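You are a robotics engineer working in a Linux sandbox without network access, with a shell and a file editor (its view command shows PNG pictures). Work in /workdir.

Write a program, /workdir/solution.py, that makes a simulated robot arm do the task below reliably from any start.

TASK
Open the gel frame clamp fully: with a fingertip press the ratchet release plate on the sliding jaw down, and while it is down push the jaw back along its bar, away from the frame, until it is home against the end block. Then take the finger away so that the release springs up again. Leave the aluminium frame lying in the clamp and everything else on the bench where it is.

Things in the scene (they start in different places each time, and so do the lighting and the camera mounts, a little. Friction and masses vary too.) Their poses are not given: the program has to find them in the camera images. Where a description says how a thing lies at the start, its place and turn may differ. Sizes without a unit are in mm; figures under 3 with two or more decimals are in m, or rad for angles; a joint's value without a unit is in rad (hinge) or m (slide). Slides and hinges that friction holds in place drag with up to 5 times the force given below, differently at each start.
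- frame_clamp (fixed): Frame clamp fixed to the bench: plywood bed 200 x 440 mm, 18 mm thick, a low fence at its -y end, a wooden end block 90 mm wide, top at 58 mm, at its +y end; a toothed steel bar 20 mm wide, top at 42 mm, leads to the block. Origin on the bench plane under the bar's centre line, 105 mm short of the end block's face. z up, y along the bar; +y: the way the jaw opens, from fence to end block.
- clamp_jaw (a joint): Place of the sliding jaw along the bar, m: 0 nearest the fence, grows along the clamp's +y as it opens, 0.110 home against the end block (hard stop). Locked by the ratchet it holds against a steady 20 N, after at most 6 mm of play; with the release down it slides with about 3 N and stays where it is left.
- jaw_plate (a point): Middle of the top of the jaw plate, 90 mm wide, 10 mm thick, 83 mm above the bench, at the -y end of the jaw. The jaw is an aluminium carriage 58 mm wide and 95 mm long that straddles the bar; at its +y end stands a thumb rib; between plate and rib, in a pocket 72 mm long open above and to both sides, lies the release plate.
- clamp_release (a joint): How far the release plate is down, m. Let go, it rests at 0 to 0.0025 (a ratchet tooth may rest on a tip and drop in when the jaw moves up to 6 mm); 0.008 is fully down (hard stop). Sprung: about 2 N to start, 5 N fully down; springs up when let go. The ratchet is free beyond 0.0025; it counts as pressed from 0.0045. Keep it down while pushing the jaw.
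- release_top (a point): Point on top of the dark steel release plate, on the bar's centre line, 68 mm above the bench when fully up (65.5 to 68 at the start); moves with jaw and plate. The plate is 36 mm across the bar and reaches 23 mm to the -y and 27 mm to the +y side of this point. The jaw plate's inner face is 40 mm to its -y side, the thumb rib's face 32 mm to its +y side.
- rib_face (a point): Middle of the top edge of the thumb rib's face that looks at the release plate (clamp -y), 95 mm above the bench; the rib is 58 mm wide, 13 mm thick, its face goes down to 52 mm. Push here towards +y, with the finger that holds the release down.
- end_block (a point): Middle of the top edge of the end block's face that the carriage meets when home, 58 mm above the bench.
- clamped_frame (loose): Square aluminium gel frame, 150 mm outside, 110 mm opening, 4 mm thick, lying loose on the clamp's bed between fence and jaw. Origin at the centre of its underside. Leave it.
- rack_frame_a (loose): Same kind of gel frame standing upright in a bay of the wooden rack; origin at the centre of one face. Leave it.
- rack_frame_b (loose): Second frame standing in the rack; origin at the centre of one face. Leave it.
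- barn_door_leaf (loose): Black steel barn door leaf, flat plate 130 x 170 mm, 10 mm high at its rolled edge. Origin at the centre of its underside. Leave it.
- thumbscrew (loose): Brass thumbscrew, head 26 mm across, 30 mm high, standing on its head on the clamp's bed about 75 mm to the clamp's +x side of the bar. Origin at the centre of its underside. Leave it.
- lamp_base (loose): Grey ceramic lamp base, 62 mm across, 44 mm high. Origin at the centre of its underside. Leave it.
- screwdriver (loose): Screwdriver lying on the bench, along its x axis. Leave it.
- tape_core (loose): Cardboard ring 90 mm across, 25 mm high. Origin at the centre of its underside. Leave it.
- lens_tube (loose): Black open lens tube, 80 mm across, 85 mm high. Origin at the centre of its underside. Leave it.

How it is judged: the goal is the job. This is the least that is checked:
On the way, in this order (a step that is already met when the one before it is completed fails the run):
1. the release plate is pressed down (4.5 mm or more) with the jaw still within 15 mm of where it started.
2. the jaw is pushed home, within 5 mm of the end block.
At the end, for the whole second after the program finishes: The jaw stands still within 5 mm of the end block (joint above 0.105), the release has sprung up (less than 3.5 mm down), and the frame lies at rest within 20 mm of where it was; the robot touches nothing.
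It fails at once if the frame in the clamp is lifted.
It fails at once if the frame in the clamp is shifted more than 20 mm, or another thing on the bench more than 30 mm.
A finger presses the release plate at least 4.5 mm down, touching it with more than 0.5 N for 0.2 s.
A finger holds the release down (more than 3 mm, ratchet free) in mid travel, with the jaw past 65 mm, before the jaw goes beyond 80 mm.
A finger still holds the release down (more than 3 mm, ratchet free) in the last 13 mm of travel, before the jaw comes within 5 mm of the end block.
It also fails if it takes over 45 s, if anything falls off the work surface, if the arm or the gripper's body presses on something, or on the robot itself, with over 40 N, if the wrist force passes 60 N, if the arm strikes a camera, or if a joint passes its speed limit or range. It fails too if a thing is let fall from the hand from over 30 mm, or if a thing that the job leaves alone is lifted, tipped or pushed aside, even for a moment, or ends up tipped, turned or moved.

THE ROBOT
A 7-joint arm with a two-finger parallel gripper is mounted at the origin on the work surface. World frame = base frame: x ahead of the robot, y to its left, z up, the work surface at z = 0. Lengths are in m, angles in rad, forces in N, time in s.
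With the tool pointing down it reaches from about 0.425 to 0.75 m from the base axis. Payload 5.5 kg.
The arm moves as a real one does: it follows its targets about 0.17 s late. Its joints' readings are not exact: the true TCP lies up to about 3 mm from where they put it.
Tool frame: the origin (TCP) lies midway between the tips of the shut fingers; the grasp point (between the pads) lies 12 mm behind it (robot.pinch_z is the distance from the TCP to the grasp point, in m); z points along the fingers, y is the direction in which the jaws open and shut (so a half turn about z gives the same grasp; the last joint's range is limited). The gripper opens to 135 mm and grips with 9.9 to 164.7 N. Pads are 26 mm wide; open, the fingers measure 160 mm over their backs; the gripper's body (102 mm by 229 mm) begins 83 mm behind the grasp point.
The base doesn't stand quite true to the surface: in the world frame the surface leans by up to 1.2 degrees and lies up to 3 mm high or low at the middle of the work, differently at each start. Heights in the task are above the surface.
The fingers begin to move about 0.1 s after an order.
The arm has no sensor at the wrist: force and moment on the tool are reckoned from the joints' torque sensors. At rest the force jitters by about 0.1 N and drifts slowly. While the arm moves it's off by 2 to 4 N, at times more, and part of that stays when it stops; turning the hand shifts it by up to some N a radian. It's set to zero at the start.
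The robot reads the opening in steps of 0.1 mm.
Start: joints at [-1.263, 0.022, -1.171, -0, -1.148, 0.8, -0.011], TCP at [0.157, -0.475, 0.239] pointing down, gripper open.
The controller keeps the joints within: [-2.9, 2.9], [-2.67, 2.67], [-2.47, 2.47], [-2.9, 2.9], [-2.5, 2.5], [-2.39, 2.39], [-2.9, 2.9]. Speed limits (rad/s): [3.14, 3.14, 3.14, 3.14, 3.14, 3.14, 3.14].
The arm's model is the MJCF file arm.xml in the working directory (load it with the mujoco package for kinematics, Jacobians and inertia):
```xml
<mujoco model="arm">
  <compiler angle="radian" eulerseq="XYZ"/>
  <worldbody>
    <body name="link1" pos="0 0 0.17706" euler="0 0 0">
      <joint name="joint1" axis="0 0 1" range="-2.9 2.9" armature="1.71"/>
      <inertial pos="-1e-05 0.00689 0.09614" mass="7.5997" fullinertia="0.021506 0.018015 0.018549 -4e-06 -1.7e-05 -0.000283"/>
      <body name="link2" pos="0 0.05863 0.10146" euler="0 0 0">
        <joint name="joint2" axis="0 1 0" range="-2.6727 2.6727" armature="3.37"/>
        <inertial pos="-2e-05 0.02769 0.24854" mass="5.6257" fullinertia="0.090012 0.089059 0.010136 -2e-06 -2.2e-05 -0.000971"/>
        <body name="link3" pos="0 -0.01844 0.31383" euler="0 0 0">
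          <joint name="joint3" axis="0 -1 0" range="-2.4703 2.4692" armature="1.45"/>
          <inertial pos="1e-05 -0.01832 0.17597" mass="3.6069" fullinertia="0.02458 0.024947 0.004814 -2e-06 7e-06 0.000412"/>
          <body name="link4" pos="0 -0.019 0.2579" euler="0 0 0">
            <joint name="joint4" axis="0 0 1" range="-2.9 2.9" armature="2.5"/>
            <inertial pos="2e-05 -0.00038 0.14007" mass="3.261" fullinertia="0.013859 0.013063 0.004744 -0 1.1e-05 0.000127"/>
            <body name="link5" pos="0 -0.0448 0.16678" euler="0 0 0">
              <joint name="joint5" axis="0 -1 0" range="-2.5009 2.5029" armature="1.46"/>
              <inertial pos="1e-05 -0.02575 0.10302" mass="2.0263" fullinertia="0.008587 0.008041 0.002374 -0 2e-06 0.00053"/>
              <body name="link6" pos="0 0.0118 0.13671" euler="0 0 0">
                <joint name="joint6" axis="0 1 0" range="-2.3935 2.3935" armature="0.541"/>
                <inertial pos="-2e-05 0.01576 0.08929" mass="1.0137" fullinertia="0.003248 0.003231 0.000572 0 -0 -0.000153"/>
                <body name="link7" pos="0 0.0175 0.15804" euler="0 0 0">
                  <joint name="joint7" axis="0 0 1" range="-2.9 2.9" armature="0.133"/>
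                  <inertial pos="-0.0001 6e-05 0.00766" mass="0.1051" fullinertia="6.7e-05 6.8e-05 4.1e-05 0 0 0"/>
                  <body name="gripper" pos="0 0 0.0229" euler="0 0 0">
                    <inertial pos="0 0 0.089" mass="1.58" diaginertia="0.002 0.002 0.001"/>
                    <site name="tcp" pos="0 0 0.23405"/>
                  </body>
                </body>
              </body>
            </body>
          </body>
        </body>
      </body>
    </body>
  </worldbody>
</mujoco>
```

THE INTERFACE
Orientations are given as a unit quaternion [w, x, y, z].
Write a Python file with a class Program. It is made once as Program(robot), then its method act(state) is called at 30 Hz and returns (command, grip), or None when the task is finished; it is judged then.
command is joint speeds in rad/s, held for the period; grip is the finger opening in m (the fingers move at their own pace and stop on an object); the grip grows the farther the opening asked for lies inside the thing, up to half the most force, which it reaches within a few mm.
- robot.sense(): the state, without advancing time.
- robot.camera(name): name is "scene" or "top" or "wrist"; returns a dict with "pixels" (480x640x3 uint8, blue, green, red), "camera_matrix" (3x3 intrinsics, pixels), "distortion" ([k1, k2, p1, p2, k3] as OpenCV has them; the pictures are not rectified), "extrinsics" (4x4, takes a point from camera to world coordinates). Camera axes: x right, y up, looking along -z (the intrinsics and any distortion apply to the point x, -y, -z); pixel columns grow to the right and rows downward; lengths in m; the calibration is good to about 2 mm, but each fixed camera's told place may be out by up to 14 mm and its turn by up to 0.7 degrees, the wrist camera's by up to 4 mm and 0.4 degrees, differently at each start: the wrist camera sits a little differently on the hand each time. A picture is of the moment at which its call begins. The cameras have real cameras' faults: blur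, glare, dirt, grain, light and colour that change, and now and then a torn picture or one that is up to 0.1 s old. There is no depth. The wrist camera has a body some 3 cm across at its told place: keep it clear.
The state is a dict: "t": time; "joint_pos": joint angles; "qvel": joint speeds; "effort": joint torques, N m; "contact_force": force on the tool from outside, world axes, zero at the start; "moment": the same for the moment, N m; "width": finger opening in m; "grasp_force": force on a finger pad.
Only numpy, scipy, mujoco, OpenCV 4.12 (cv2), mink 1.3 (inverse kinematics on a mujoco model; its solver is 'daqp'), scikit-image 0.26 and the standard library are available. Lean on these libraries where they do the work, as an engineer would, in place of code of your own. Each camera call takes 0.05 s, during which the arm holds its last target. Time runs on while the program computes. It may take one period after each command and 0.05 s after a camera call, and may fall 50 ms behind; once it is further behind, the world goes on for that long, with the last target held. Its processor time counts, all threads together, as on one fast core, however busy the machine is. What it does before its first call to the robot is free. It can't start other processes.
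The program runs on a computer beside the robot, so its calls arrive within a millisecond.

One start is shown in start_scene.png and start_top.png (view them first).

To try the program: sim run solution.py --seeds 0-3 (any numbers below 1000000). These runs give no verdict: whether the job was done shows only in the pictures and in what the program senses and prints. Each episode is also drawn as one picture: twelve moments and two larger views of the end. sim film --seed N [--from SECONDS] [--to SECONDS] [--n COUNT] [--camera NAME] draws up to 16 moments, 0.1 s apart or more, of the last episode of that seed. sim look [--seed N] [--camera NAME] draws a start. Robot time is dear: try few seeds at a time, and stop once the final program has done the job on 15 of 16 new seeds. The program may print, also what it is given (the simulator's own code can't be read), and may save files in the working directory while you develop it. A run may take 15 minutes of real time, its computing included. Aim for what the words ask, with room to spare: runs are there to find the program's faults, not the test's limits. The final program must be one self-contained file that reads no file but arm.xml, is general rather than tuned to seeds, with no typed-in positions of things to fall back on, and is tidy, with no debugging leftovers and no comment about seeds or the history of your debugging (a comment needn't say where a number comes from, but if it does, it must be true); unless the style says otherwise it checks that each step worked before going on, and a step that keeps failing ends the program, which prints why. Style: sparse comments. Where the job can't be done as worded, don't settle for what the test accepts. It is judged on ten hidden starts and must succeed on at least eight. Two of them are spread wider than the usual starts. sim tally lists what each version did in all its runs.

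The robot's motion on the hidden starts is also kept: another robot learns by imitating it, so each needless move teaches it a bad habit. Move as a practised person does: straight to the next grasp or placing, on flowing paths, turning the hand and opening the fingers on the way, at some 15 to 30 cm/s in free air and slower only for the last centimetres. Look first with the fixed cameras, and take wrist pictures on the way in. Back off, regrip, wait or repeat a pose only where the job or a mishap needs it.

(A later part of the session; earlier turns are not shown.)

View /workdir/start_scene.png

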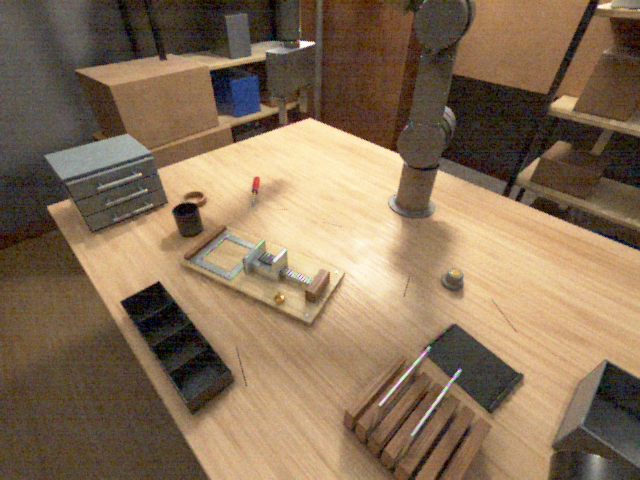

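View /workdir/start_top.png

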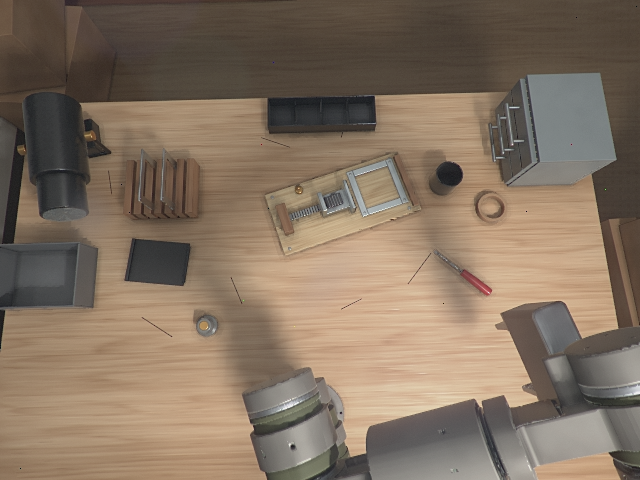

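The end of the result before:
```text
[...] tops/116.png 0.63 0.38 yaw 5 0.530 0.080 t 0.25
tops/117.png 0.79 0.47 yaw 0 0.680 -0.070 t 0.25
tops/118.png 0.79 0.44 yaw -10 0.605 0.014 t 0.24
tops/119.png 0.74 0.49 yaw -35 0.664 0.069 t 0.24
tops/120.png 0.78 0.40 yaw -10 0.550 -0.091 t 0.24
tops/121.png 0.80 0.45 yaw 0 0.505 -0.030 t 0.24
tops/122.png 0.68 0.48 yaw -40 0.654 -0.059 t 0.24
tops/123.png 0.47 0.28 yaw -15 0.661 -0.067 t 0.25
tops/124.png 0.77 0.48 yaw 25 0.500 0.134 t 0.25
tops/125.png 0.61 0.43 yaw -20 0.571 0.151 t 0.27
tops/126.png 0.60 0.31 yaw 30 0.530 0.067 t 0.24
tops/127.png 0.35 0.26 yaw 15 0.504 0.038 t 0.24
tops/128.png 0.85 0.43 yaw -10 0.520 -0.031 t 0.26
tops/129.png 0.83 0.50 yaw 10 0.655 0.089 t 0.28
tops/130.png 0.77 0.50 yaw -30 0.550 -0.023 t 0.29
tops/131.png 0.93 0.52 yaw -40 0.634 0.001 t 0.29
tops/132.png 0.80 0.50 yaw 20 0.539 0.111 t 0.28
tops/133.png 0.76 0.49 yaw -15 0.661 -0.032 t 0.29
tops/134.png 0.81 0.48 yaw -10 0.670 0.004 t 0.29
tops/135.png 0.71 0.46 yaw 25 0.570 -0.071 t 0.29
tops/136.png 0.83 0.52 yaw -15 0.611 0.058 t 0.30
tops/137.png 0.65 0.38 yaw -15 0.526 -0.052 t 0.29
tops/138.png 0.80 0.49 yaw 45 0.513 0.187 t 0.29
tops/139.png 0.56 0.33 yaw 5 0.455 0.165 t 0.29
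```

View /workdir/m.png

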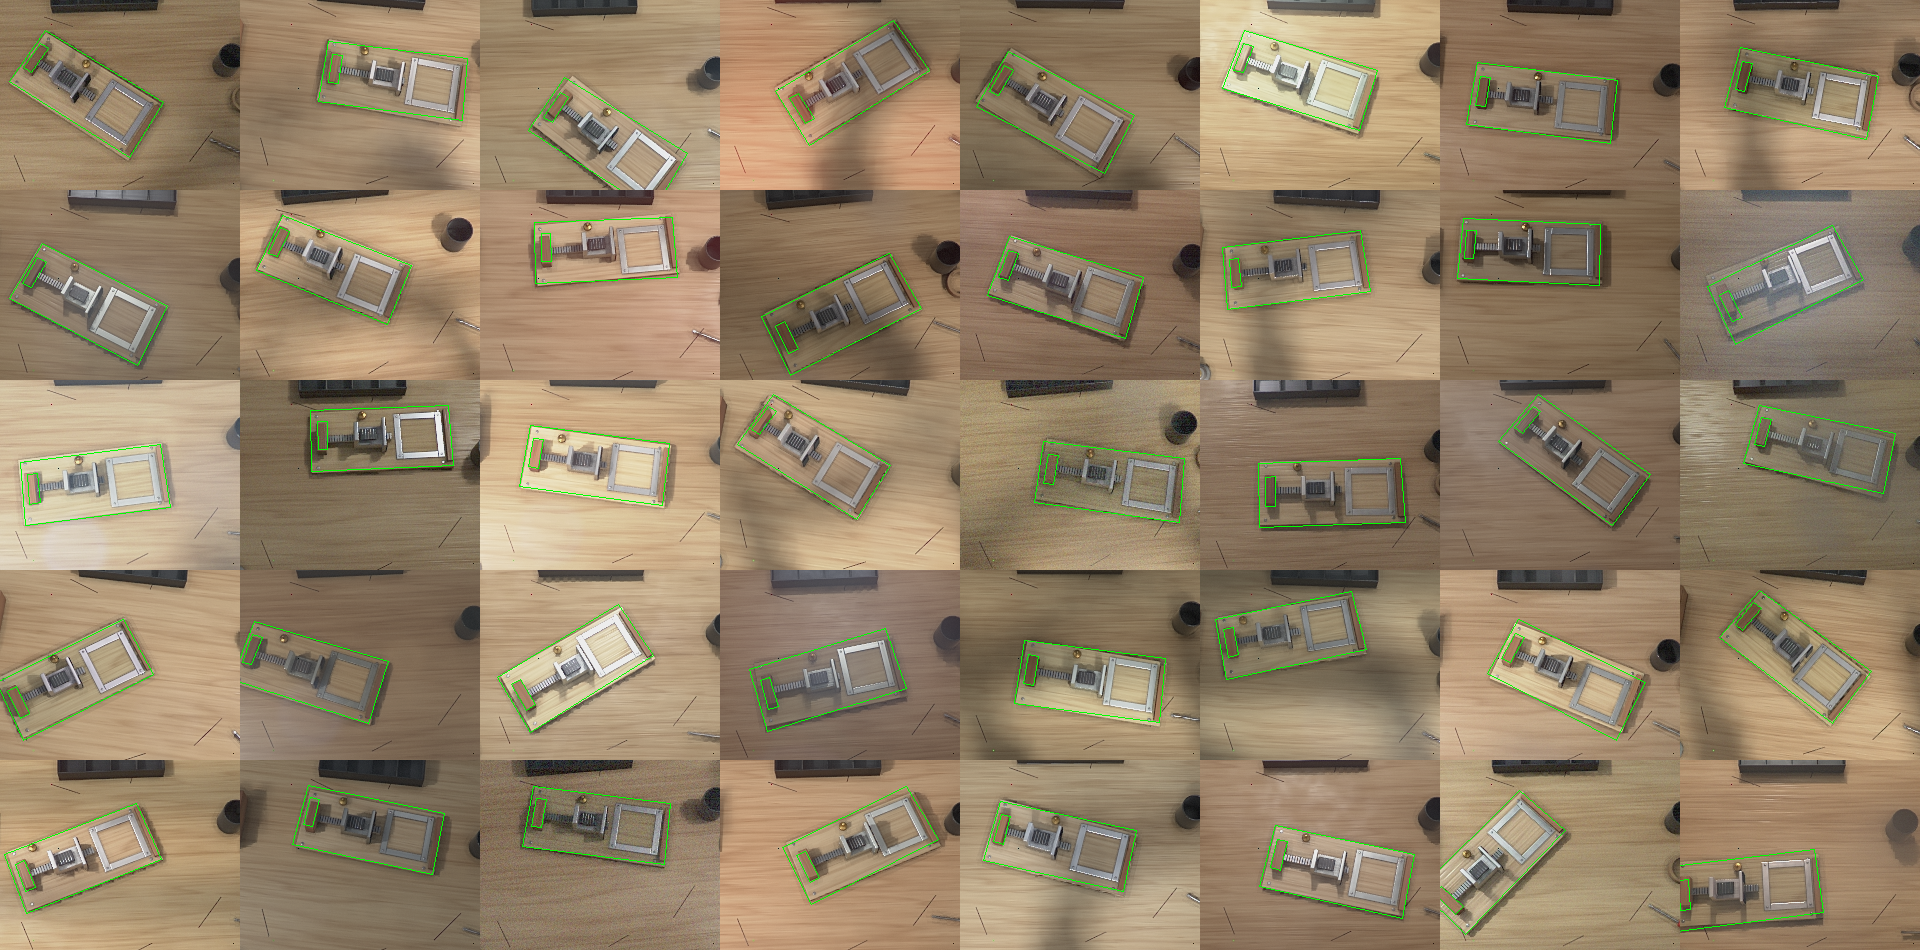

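```bash
cd /workdir; (sed '/^if __name__/,$d' coarse.py; cat <<'E'
import mujoco, mink, pickle, time
DT=1/30
class Program:
    def __init__(s, robot):
        s.r=robot; s.m=mujoco.MjModel.from_xml_path('arm.xml'); s.c=mink.Configuration(s.m); s.d=mujoco.MjData(s.m)
        s.task=mink.FrameTask('tcp','site',1.,.5); s.post=mink.PostureTask(s.m,.01)
        s.g=s.run(); s.log=[]; s.pics=[]
    def act(s,st):
        s.st=st; s.d.qpos[:]=st['joint_pos']; mujoco.mj_kinematics(s.m,s.d); s.tcp=s.d.site_xpos[0].copy()
        return next(s.g,None)
    def go(s,p,yaw):
        R=mink.SO3.from_z_radians(yaw)@mink.SO3.from_y_radians(np.pi)
        s.task.set_target(mink.SE3.from_rotation_and_translation(R,p)); q=s.c.q.copy()
        for _ in range(2):
            s.c.integrate_inplace(mink.solve_ik(s.c,[s.task,s.post],DT,'daqp',1e-3),DT)
        s.log.append((s.st,s.tcp,p.copy(),s.c.q.copy()))
        return (s.c.q-q)/DT,0.
    def run(s):
        q=s.st['joint_pos']; s.c.update(q); s.post.set_target(q)
        top=s.r.camera('top'); sc,yaw,x,y=coarse(top)[0]
        p0=s.tcp; R=s.d.site_xmat[0].reshape(3,3); y0=np.arctan2(-R[0,1],R[1,1])
        g=np.array([x,y])+(-.025)*np.array([-np.sin(yaw),np.cos(yaw)])
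        r0,a0,r1,a1=np.hypot(*p0[:2]),np.arctan2(p0[1],p0[0]),np.hypot(*g),np.arctan2(g[1],g[0])
        sm=lambda u:(lambda u:u*u*(3-2*u))(np.clip(u,0,1))
        for i in range(140):
            t=i*DT;u=sm(t/3.2);r=r0+(r1-r0)*u;a=a0+(a1-a0)*u
            z=p0[2]+(.12-p0[2])*sm((t-2.2)/1.8)
            if i in (75,85,95,105,115,139): s.pics.append((s.r.camera('wrist'),s.st))
            yield s.go(np.array([r*np.cos(a),r*np.sin(a),z]),y0+(yaw-y0)*u)
        pickle.dump(dict(top=top,pics=s.pics,log=s.log,co=(x,y,yaw)),open('d/h_%.3f_%.3f.pkl'%(x,y),'wb')); print(x,y,yaw)
E
) > hover.py; sim run hover.py --seeds 0-3; sim run hover.py --seeds 115;  sim run hover.py --seeds 138
python -c "
import pickle,glob,cv2,numpy as np
cv2.imwrite('m.png',np.vstack([np.hstack([pickle.load(open(f,'rb'))['pics'][i][0]['pixels'] for i in (1,3,5)]) for f in sorted(glob.glob('d/h_*'))[:4]]))"
```

View /workdir/m.png

```text
seed 0: ran (6.58 s, 0.27 s of it while the program computed)
  peaks (forces smoothed over 0.04 s; joint_speed as a share of its limit): {'wrist_N': 1.49, 'joint_speed': 0.17}
  printed:
    0.5903570957044424 -0.04562153277780054 -0.4363323129985824
seed 1: ran (6.57 s, 0.26 s of it while the program computed)
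  peaks (forces smoothed over 0.04 s; joint_speed as a share of its limit): {'wrist_N': 1.59, 'joint_speed': 0.19}
  printed:
    0.5394787914004603 0.04638155724715505 0.3490658503988659
seed 2: ran (6.56 s, 0.24 s of it while the program computed)
  peaks (forces smoothed over 0.04 s; joint_speed as a share of its limit): {'wrist_N': 1.68, 'joint_speed': 0.21}
  printed:
    0.5455291427061516 0.09795554957734469 -0.2617993877991494
seed 3: ran (6.57 s, 0.25 s of it while the program computed)
  peaks (forces smoothed over 0.04 s; joint_speed as a share of its limit): {'wrist_N': 1.35, 'joint_speed': 0.16}
  printed:
    0.5444708572938491 -0.08704445042265548 0.2617993877991494
seed 0 drawn, picture: /workdir/pics/film_6_0.png
seed 1 drawn, picture: /workdir/pics/film_6_1.png
seed 2 drawn, picture: /workdir/pics/film_6_2.png
seed 3 drawn, picture: /workdir/pics/film_6_3.png
4 run
seed 115: ran (6.57 s, 0.25 s of it while the program computed)
  peaks (forces smoothed over 0.04 s; joint_speed as a share of its limit): {'wrist_N': 1.52, 'joint_speed': 0.19}
  printed:
    0.5246429042955584 0.03437846722219953 0.4363323129985824
seed 115 drawn, picture: /workdir/pics/film_7_115.png
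1 run
seed 138: ran (6.57 s, 0.25 s of it while the program computed)
  peaks (forces smoothed over 0.04 s; joint_speed as a share of its limit): {'wrist_N': 1.83, 'joint_speed': 0.22}
  printed:
    0.5075735931288076 0.15242640687119352 0.7853981633974483
seed 138 drawn, picture: /workdir/pics/film_8_138.png
1 run
```

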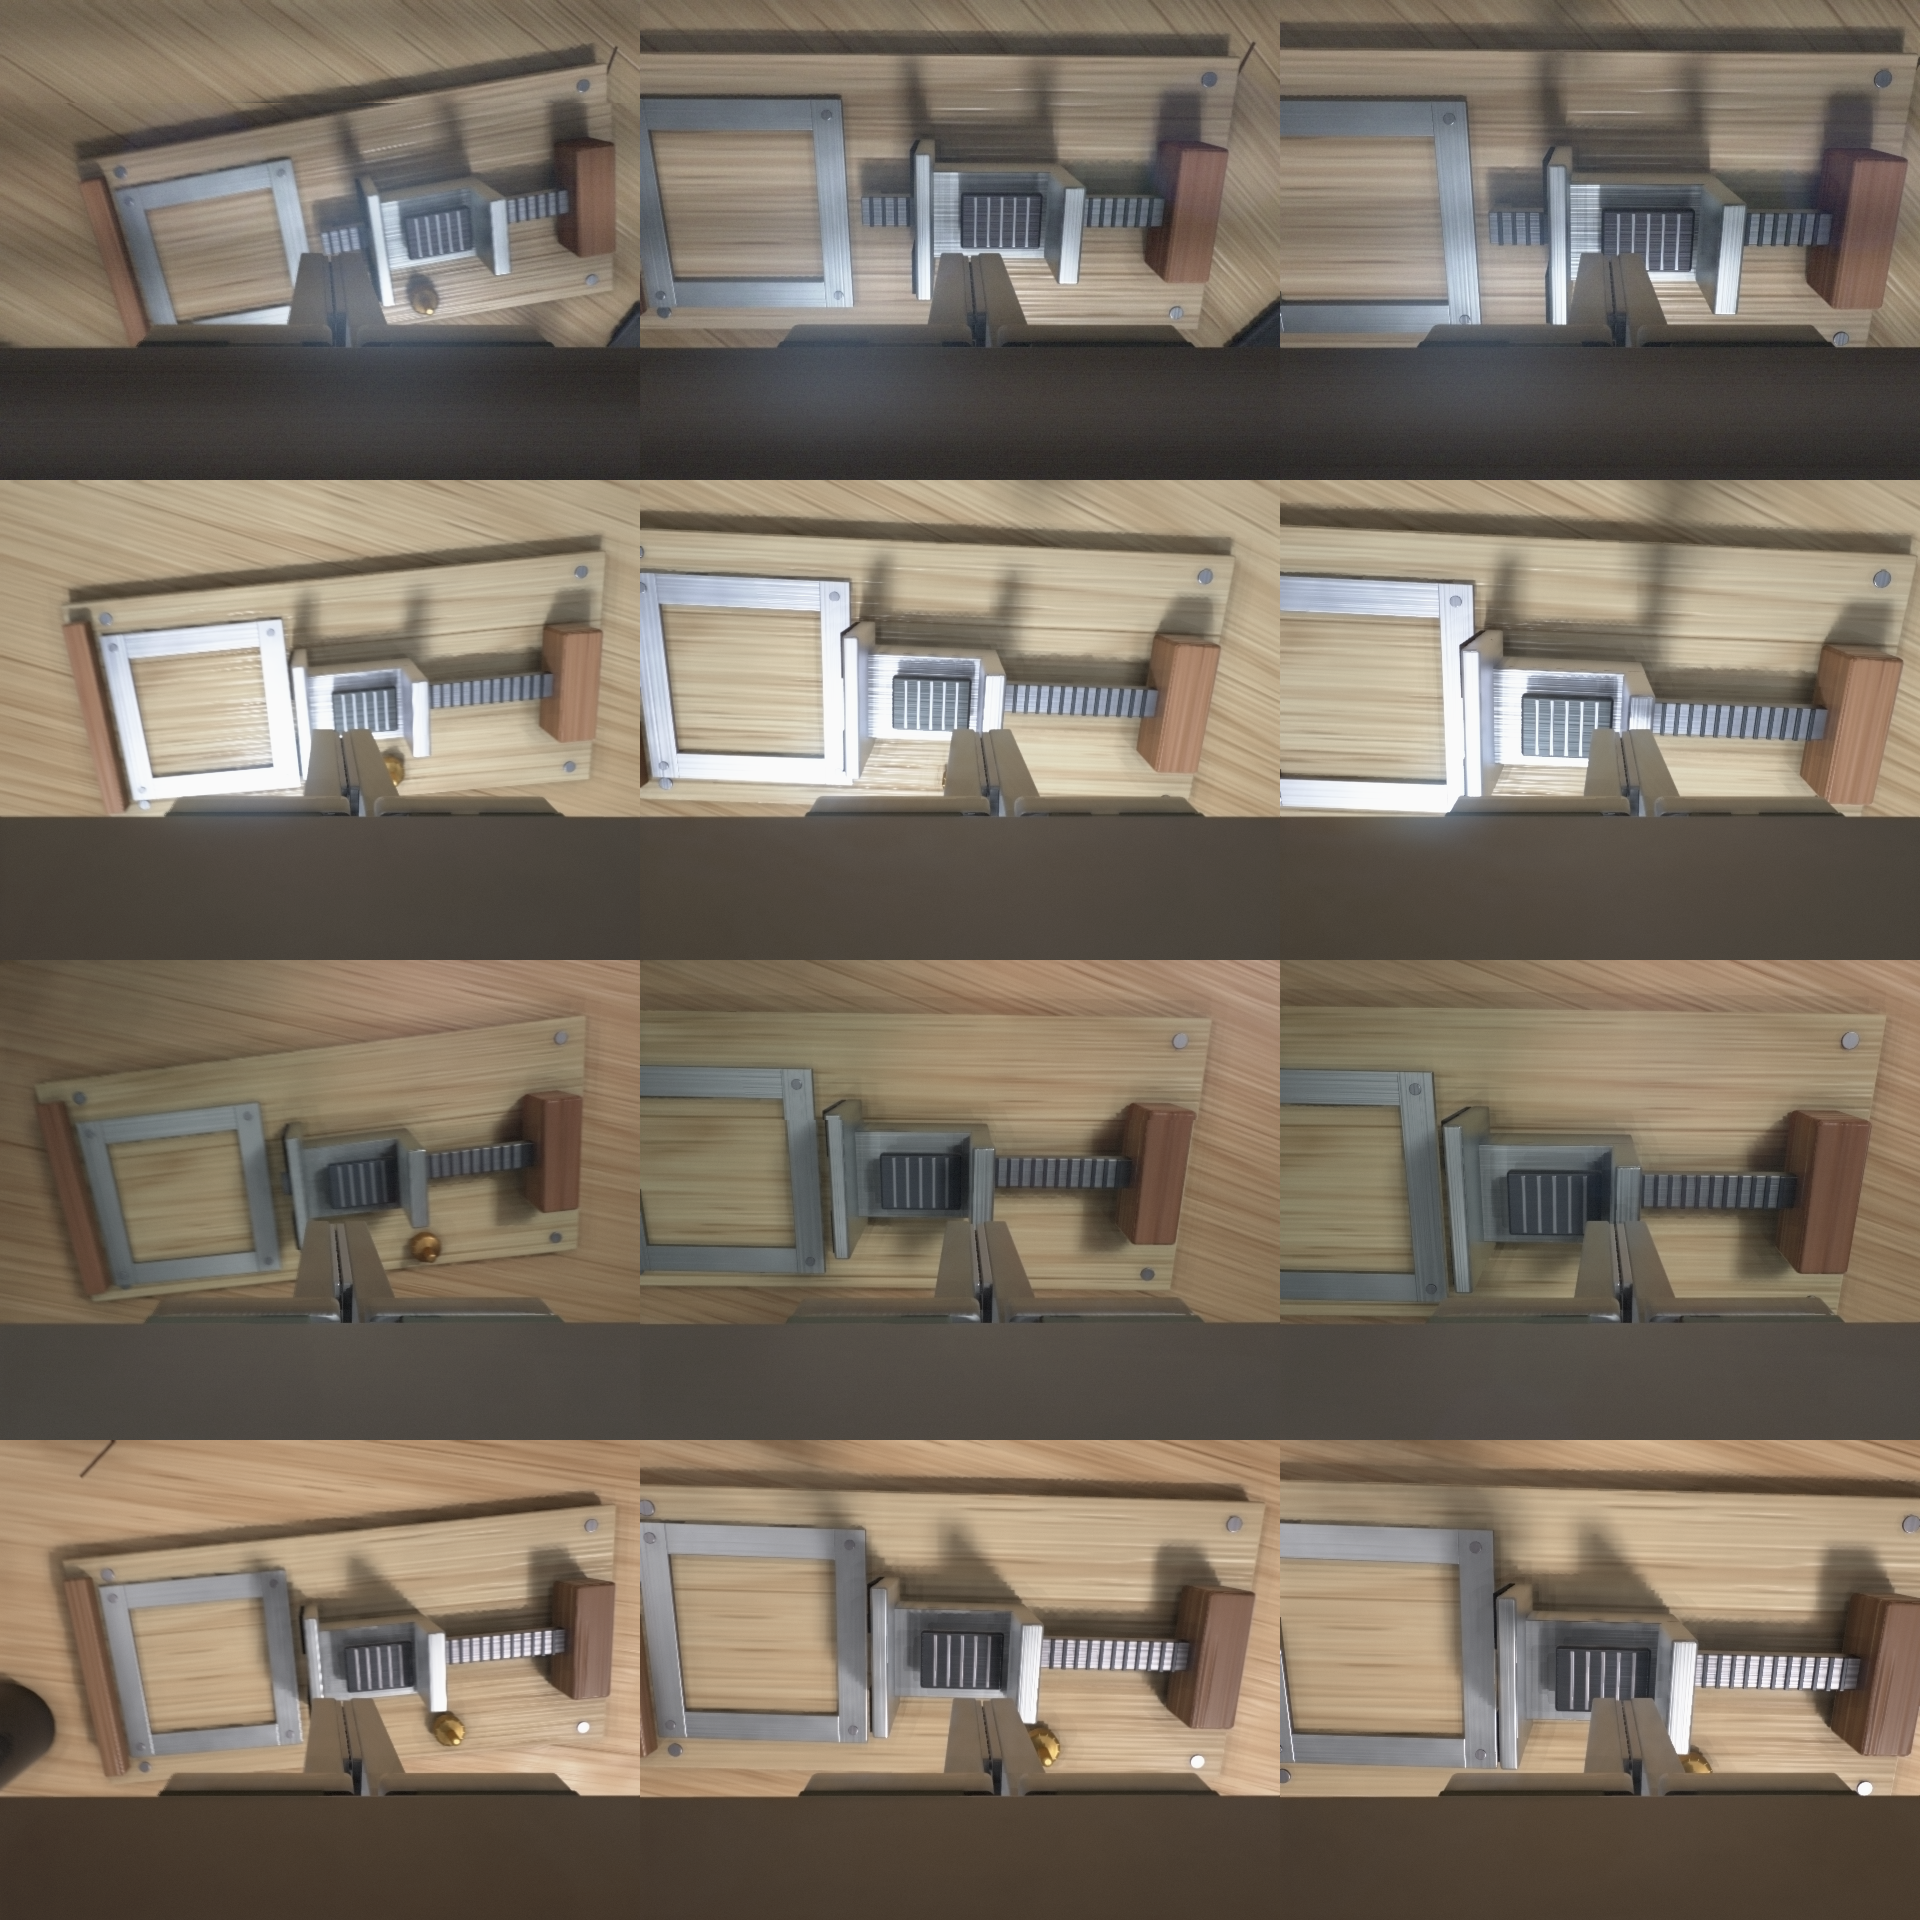

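```bash
cd /workdir; cat > vis.py <<'E'
import cv2
import numpy as np
from scipy.spatial.transform import Rotation

# Clamp parts as boxes in the clamp's frame: half width, y range, z range, rides on the jaw.
BED = (0.100, -0.280, 0.160, 0.000, 0.018, 0)
FENCE = (0.090, -0.278, -0.260, 0.018, 0.034, 0)
BLOCK = (0.045, 0.105, 0.135, 0.018, 0.058, 0)
BAR = (0.010, -0.100, 0.105, 0.018, 0.042, 0)
JAW_PLATE = (0.045, -0.100, -0.090, 0.020, 0.083, 1)
CARRIAGE = (0.029, -0.090, -0.018, 0.020, 0.052, 1)
RIB = (0.029, -0.018, -0.005, 0.020, 0.095, 1)
RELEASE = (0.018, -0.073, -0.023, 0.060, 0.067, 1)
PARTS = np.array([BED, FENCE, BLOCK, BAR, JAW_PLATE, CARRIAGE, RIB, RELEASE])
TRAVEL = 0.110


def project(cam, points):
    pose, k = cam["extrinsics"], cam["camera_matrix"]
    local = (points - pose[:3, 3]) @ pose[:3, :3]
    xy = local[..., :2] / local[..., 2:] * [-1, 1]
    r2 = (xy * xy).sum(-1, keepdims=True)
    k1, k2 = cam["distortion"][:2]
    return xy * (1 + r2 * (k1 + k2 * r2)) * [k[0, 0], k[1, 1]] + k[:2, 2]


def colour_features(pixels):
    """Log brightness, redness and blueness, so that differences ignore the light's level and tint."""
    mix = np.array([[1, 1, 1], [0, -10, 10], [7, -3.5, -3.5]], np.float32)
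    return cv2.transform(cv2.log(pixels.astype(np.float32) + 8), mix)


# A clamp pose is [x, y, z, yaw, jaw, lean about x, lean about y].
def rotation(pose):
    return Rotation.from_euler("ZXY", pose[[3, 5, 6]]).as_matrix()


def to_world(pose, points, on_jaw=0):
    return (points + np.multiply.outer(on_jaw, [0, pose[4], 0])) @ rotation(pose).T + pose[:3]


def model_edges():
    """Short pieces of the parts' top edges: sample points, direction, jaw flag, weight."""
    pieces = []
    for part, sides, ends, weight in ((BED, 1, 1, 0.5), (BLOCK, 1, 1, 1), (BAR, 1, 0, 0.5), (JAW_PLATE, 1, 1, 1),
                                      (CARRIAGE, 1, 0, 0.5), (RIB, 1, 1, 1), (RELEASE, 1, 1, 2)):
        w, y0, y1, _, z, on_jaw = part
        lines = [((x, y0, z), (x, y1, z)) for x in (-w, w)] * sides
        lines += [((-w, y, z), (w, y, z)) for y in (y0, y1)] * ends
        for a, b in np.array(lines):
            length = np.linalg.norm(b - a)
            n = int(np.ceil(length / (0.04 if part is BED else 0.02)))
            for u in ((np.arange(4 * n) + 0.5) / (4 * n)).reshape(n, 4):
                pieces.append((a + np.outer(u, b - a), (b - a) / length, on_jaw, weight))
    return [np.array(column) for column in zip(*pieces)]


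POINTS, DIRECTION, ON_JAW, WEIGHT = model_edges()


def hidden(pose, eye):
    """Which edge pieces lie behind a part of the clamp."""
    shift = np.array([0, pose[4], 0])
    p = POINTS.mean(1) + np.outer(ON_JAW, shift) + [0, 0, 0.0005]
    ray = (eye - pose[:3]) @ rotation(pose) - p
    w, y0, y1, z0, z1, on_jaw = PARTS.T
    corners = np.array([np.c_[-w, y0, z0], np.c_[w, y1, z1]]) + np.outer(on_jaw, shift)
    t = (corners[:, :, None] - p) / np.where(ray == 0, 1e-9, ray)
    return (t.max(0).min(-1) > np.maximum(t.min(0).max(-1), 0)).any(0)


class EdgeView:
    """One picture's oriented edge strengths, for fitting the clamp's model."""
    BINS = 8

    def __init__(self, cam, pose, wrist):
        self.cam = cam
        image = cam["pixels"]
        if wrist:
            self.scale, self.corner = 0.5, np.array([0.5, 0.5])
            image = cv2.resize(image[:330], None, fx=0.5, fy=0.5, interpolation=cv2.INTER_AREA)
        else:
            centre = project(cam, to_world(pose, np.array([0, -0.06, 0.02])))
            self.scale, self.corner = 1.0, np.clip(centre - 110, 0, [420, 260]).astype(int)
            image = image[self.corner[1]:, self.corner[0]:][:220, :220]
        features = cv2.GaussianBlur(colour_features(image), (0, 0), 0.7 if wrist else 0.5)
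        gx, gy = (cv2.Sobel(features, -1, i, 1 - i) for i in (1, 0))
        xx, xy, yy = (cv2.transform(g, np.ones((1, 3))) for g in (gx * gx, gx * gy, gy * gy))
        total = np.sqrt(xx + yy)
        norm = total + 4 * np.median(total[::3, ::3]) + 1e-3
        self.maps = []
        for angle in np.arange(self.BINS) * np.pi / self.BINS:
            c, s = float(np.cos(angle)), float(np.sin(angle))
            across = c * c * xx + 2 * c * s * xy + s * s * yy
            self.maps.append(np.maximum(2 * across - xx - yy, 0) / ((total + 1e-3) * norm))
        self.maps = np.array(self.maps)
        self.valid = np.zeros(total.shape, bool)
        self.valid[1:-1, 1:-1] = True
        if wrist:  # the hand's own part of the picture
            self.valid[155:] = False
            self.valid[121:, 145:195] = False
        self.maps[:, ~self.valid] = 0.5 * self.maps.mean()

    def pixels(self, pose, points=POINTS):
        return (project(self.cam, to_world(pose, points, ON_JAW[:, None])) - self.corner) * self.scale

    def normals(self, uv):
        tangent = uv[:, -1] - uv[:, 0]
        normal = tangent[:, ::-1] * [1, -1] / np.linalg.norm(tangent, axis=1, keepdims=True)
        bins = np.round(np.arctan2(normal[:, 1], normal[:, 0]) / np.pi * self.BINS).astype(int) % self.BINS
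        return normal, bins

    def sample(self, maps, bins, uv):
        h, w = self.valid.shape
        u, v = np.clip(uv[..., 0], 0, w - 1), np.clip(uv[..., 1], 0, h - 1)
        v = v + (bins * h).reshape((-1,) + (1,) * (v.ndim - 1))
        flat = [a.reshape(len(a), -1).astype(np.float32) for a in (u, v)]
        return cv2.remap(maps.reshape(-1, w), *flat, cv2.INTER_LINEAR).reshape(u.shape)

    def search(self, pose, reach, jaw_reach, turns):
        """Best pose on a grid of shifts, turns and jaw places around the given one."""
        step = 0.002
        n, m = round(reach / step), round(jaw_reach / step)
        dx, dy = np.arange(-n, n + 1) * step, np.arange(-n - m, n + m + 1) * step
        grid = np.array(np.meshgrid(dx, dy, indexing="ij"), np.float32).reshape(2, -1)
        maps = np.array([cv2.GaussianBlur(a, (0, 0), 1.0 if self.scale < 1 else 0.4) for a in self.maps])
        weight = WEIGHT * ~hidden(pose, self.cam["extrinsics"][:3, 3])
        points = POINTS[:, [0, 2]]
        best = (-1, pose)
        for turn in turns:
            trial = pose + turn * np.eye(7)[3]
            uv = self.pixels(trial, points)
            slope = np.stack([(self.pixels(trial, points + d) - self.pixels(trial, points - d)) / 0.02
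                              for d in 0.01 * np.eye(3)[:2]], -1)
            moved = uv[..., None].astype(np.float32) + slope.astype(np.float32) @ grid
            found = self.sample(maps, self.normals(uv)[1], moved.swapaxes(-1, -2)).sum(1)
            fixed, jaw = (((weight * (ON_JAW == k)) @ found).reshape(len(dx), -1) for k in (0, 1))
            score = fixed[:, m:m + len(dx), None] + np.lib.stride_tricks.sliding_window_view(jaw, 2 * m + 1, 1)
            if score.max() > best[0]:
                i, j, k = np.unravel_index(score.argmax(), score.shape)
                trial[:3] += rotation(trial) @ [dx[i], dx[j], 0]
                trial[4] += (k - m) * step
                best = (score.max(), trial)
        return best[1]

    def refine(self, pose, spread, windows):
        """Pull the model's edges onto the picture's; returns the pose and the share of edges that agree."""
        prior, pose = pose, pose.copy()
        weight = WEIGHT * ~hidden(pose, self.cam["extrinsics"][:3, 3])
        middle = POINTS.mean(1, keepdims=True)
        for window in windows:
            uv = self.pixels(pose)
            normal, bins = self.normals(uv)
            seen = weight * (self.sample(self.valid.astype(np.float32), 0 * bins, uv).min(1) > 0.99)
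            offsets = np.linspace(-2, 2, 33) * window
            profile = self.sample(self.maps, bins, uv[:, :, None] + offsets[:, None] * normal[:, None, None]).mean(1)
            peak = (profile * np.exp(-0.25 * (offsets / window) ** 2)).argmax(1)
            error, strength = offsets[peak], profile[np.arange(len(peak)), peak]
            base = self.pixels(pose, middle)
            jac = np.stack([((self.pixels(pose + d, middle) - base)[:, 0] * normal).sum(1) / 1e-4
                            for d in 1e-4 * np.eye(7)], 1)
            change = np.zeros(7)
            for _ in range(4):
                w = seen * strength / (1 + (2 * (error - jac @ change) / window) ** 2)
                change = np.linalg.solve(jac.T @ (jac * w[:, None]) + np.diag(spread ** -2.0),
                                         jac.T @ (w * error) + (prior - pose) / spread ** 2)
            pose += change
        agrees = (np.abs(error - jac @ change) < 1) & (strength > 0.2)
        return pose, min((seen * agrees)[ON_JAW == k].sum() / (seen[ON_JAW == k].sum() + 1) for k in (0, 1))
E
cat > tv.py <<'E'
from vis import *
import pickle,glob,time
np.set_printoptions(precision=1,suppress=True,linewidth=150)
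def draw(cam,p,s=1):
    im=cv2.resize(cam['pixels'],None,fx=s,fy=s,interpolation=cv2.INTER_CUBIC)
    h=hidden(p,cam['extrinsics'][:3,3])
    for u in project(cam,to_world(p,POINTS,ON_JAW[:,None]))[~h].reshape(-1,2): cv2.circle(im,tuple(np.round(((u+.5)*s-.5)*8).astype(int)),6,(0,255,0),-1,cv2.LINE_AA,3)
    return im
U=np.array([1e3,1e3,1e3,57.3,1e3,57.3,57.3])
if __name__=='__main__':
  rows=[]
  for f in sorted(glob.glob('d/h_*')):
    D=pickle.load(open(f,'rb'));x,y,yaw=D['co'];p=np.array([x,y,0,yaw,.03,0,0])
    t=time.process_time();v=EdgeView(D['top'],p,False);p=v.search(p,.012,.04,np.radians(np.arange(-4,4.1,1)))
    p,g=v.refine(p,np.array([.02,.02,.005,.05,.02,.005,.005]),(1.5,1,1));print(f,'\ntop',p*U,'%.2f %.3f'%(g,time.process_time()-t))
    c=project(D['top'],to_world(p,np.array([0,-.06,0]))).astype(int)*3
    row=[draw(D['top'],p,3)[c[1]-165:c[1]+165,c[0]-300:c[0]+300]]
    for i,(cam,st) in enumerate(D['pics']):
        t=time.process_time();v=EdgeView(cam,p,True);t1=time.process_time();w=v.search(p,.032,.008,[0]);t2=time.process_time()
        w,g=v.refine(w,np.array([.02,.02,.01,.03,.01,.01,.01]),(4,3,2,1.5));print('  w',w*U,'rel',to_world(w,np.array([0,-.05,.068]),1)*1e3,'%.2f %.3f %.3f %.3f'%(g,t1-t,t2-t1,time.process_time()-t2))
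        if i in(1,4): row.append(draw(cam,w)[:330])
    rows.append(np.hstack(row))
  cv2.imwrite('m.png',np.vstack(rows))
E
OMP_NUM_THREADS=1 python tv.py
```

View /workdir/m.png

```text
d/h_0.508_0.152.pkl 
top [509.1 152.7  -1.   45.1  44.3   0.    0. ] 0.90 0.027
  w [508.5 146.6  -1.9  44.6  42.3  -0.    0.1] rel [514.  141.3  66.1] 0.86 0.003 0.007 0.004
  w [508.8 153.1  -6.9  45.8  44.4  -0.2   0.2] rel [512.8 149.6  61.1] 0.87 0.003 0.006 0.004
  w [511.9 147.9  -4.9  44.7  44.5  -0.2   0.2] rel [515.9 144.3  63.1] 0.86 0.002 0.005 0.004
  w [511.7 148.6  -5.9  44.8  44.2  -0.3   0.3] rel [515.8 145.   62.1] 0.77 0.002 0.005 0.004
  w [512.  148.6  -5.2  44.8  44.6  -0.3   0.3] rel [515.7 145.3  62.8] 0.87 0.002 0.005 0.004
  w [513.2 147.5  -2.1  44.5  45.6  -0.1   0.2] rel [516.4 144.6  65.9] 0.83 0.002 0.005 0.004
d/h_0.525_0.034.pkl 
top [529.5  37.2  -0.1  22.4   0.4  -0.    0. ] 0.86 0.021
  w [528.   37.6  -2.7  22.7  -7.3  -0.1   0.1] rel [550.2 -15.1  65.4] 0.83 0.002 0.005 0.004
  w [532.4  29.6  -5.2  22.8   2.   -0.2   0.2] rel [551.1 -14.3  63. ] 0.90 0.002 0.004 0.003
  w [533.5  28.3  -2.2  22.9   3.7  -0.2   0.1] rel [551.6 -14.   66. ] 0.82 0.002 0.004 0.003
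  w [533.3  29.5  -4.8  22.7   2.2  -0.2   0.1] rel [551.7 -14.3  63.3] 0.85 0.002 0.003 0.004
  w [534.   28.6  -2.9  22.8   4.2  -0.2   0.2] rel [551.8 -13.3  65.2] 0.87 0.002 0.004 0.004
  w [534.   28.7  -2.9  22.8   4.3  -0.1   0.2] rel [551.9 -13.2  65.2] 0.85 0.002 0.004 0.004
d/h_0.539_0.046.pkl 
top [534.9  44.5  -0.5  19.   17.3   0.    0. ] 0.83 0.018
  w [545.9  20.2   1.7  19.4  14.7  -0.    0.1] rel [557.7 -13.   69.7] 0.84 0.002 0.005 0.004
  w [547.8  21.   -2.9  19.4  16.4  -0.1   0.2] rel [559.2 -10.5  65.2] 0.79 0.002 0.004 0.004
  w [548.7  20.4  -1.9  19.4  16.1  -0.1   0.1] rel [560.1 -11.4  66.2] 0.73 0.002 0.004 0.004
  w [548.9  20.4  -5.2  19.5  16.5  -0.1   0.2] rel [560.2 -11.1  62.9] 0.74 0.002 0.004 0.004
  w [548.9  21.   -1.9  19.5  15.9  -0.1   0.2] rel [560.4 -11.   66.1] 0.77 0.002 0.004 0.004
  w [549.   20.4  -0.9  19.4  17.   -0.    0.1] rel [560.1 -10.7  67.1] 0.77 0.002 0.004 0.004
d/h_0.544_-0.087.pkl 
top [544.6 -83.   -0.   13.6   5.4  -0.   -0. ] 0.90 0.018
  w [539.8 -77.2   3.5  13.7   3.1  -0.   -0.1] rel [ 550.8 -122.8   71.5] 0.83 0.002 0.004 0.004
  w [541.7 -77.8  -2.9  13.7   5.3  -0.1  -0.2] rel [ 552.1 -121.1   65.2] 0.90 0.002 0.004 0.004
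  w [541.7 -78.4  -1.1  13.6   5.1  -0.2  -0.1] rel [ 552.1 -121.8   67.1] 0.89 0.002 0.004 0.003
  w [541.8 -77.   -3.4  13.6   3.7  -0.1  -0.2] rel [ 552.4 -121.9   64.7] 0.91 0.002 0.004 0.003
  w [541.6 -75.9  -3.6  13.5   3.   -0.   -0.2] rel [ 552.4 -121.7   64.5] 0.83 0.002 0.004 0.003
  w [541.7 -75.9  -2.6  13.6   3.    0.   -0.1] rel [ 552.7 -121.6   65.3] 0.93 0.002 0.004 0.004
d/h_0.546_0.098.pkl 
top [551.9  99.2   0.6 -14.5  29.1  -0.    0. ] 0.84 0.018
  w [540.2  99.6  -0.7 -14.2  23.5   0.    0.1] rel [533.7  73.8  67.3] 0.88 0.002 0.004 0.004
  w [539.2  93.8  -1.2 -14.2  28.9   0.1  -0. ] rel [534.   73.3  66.8] 0.80 0.002 0.003 0.003
  w [539.6  93.4  -0.6 -14.1  29.2   0.   -0.1] rel [534.4  73.2  67.4] 0.80 0.002 0.003 0.003
  w [540.2  94.5  -0.9 -14.1  27.6  -0.1  -0.1] rel [534.7  72.8  67.1] 0.70 0.002 0.003 0.003
  w [540.3  94.6  -0.7 -14.2  27.5  -0.   -0.1] rel [534.7  72.8  67.3] 0.63 0.002 0.003 0.004
  w [540.6  95.5  -1.5 -14.2  26.4  -0.   -0.1] rel [534.7  72.7  66.5] 0.67 0.002 0.004 0.004
d/h_0.590_-0.046.pkl 
top [592.8 -42.    0.3 -25.4  39.6   0.    0. ] 0.92 0.018
  w [583.6 -45.2   1.6 -24.7  39.3  -0.    0.1] rel [579.2 -54.9  69.6] 0.89 0.002 0.004 0.004
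  w [583.2 -46.9   2.4 -24.6  41.3  -0.1   0.1] rel [579.7 -54.8  70.4] 0.83 0.002 0.004 0.004
  w [583.6 -47.    3.6 -24.5  41.9  -0.2  -0. ] rel [580.4 -54.1  71.6] 0.88 0.002 0.004 0.004
  w [584.  -46.5   3.  -24.6  41.6  -0.2  -0. ] rel [580.6 -53.9  71. ] 0.81 0.002 0.004 0.003
  w [583.9 -46.5   3.3 -24.5  41.9  -0.2  -0.1] rel [580.7 -53.5  71.3] 0.88 0.002 0.004 0.003
  w [584.5 -44.8   3.3 -24.5  40.5  -0.1  -0. ] rel [580.5 -53.3  71.3] 0.81 0.002 0.004 0.004
```

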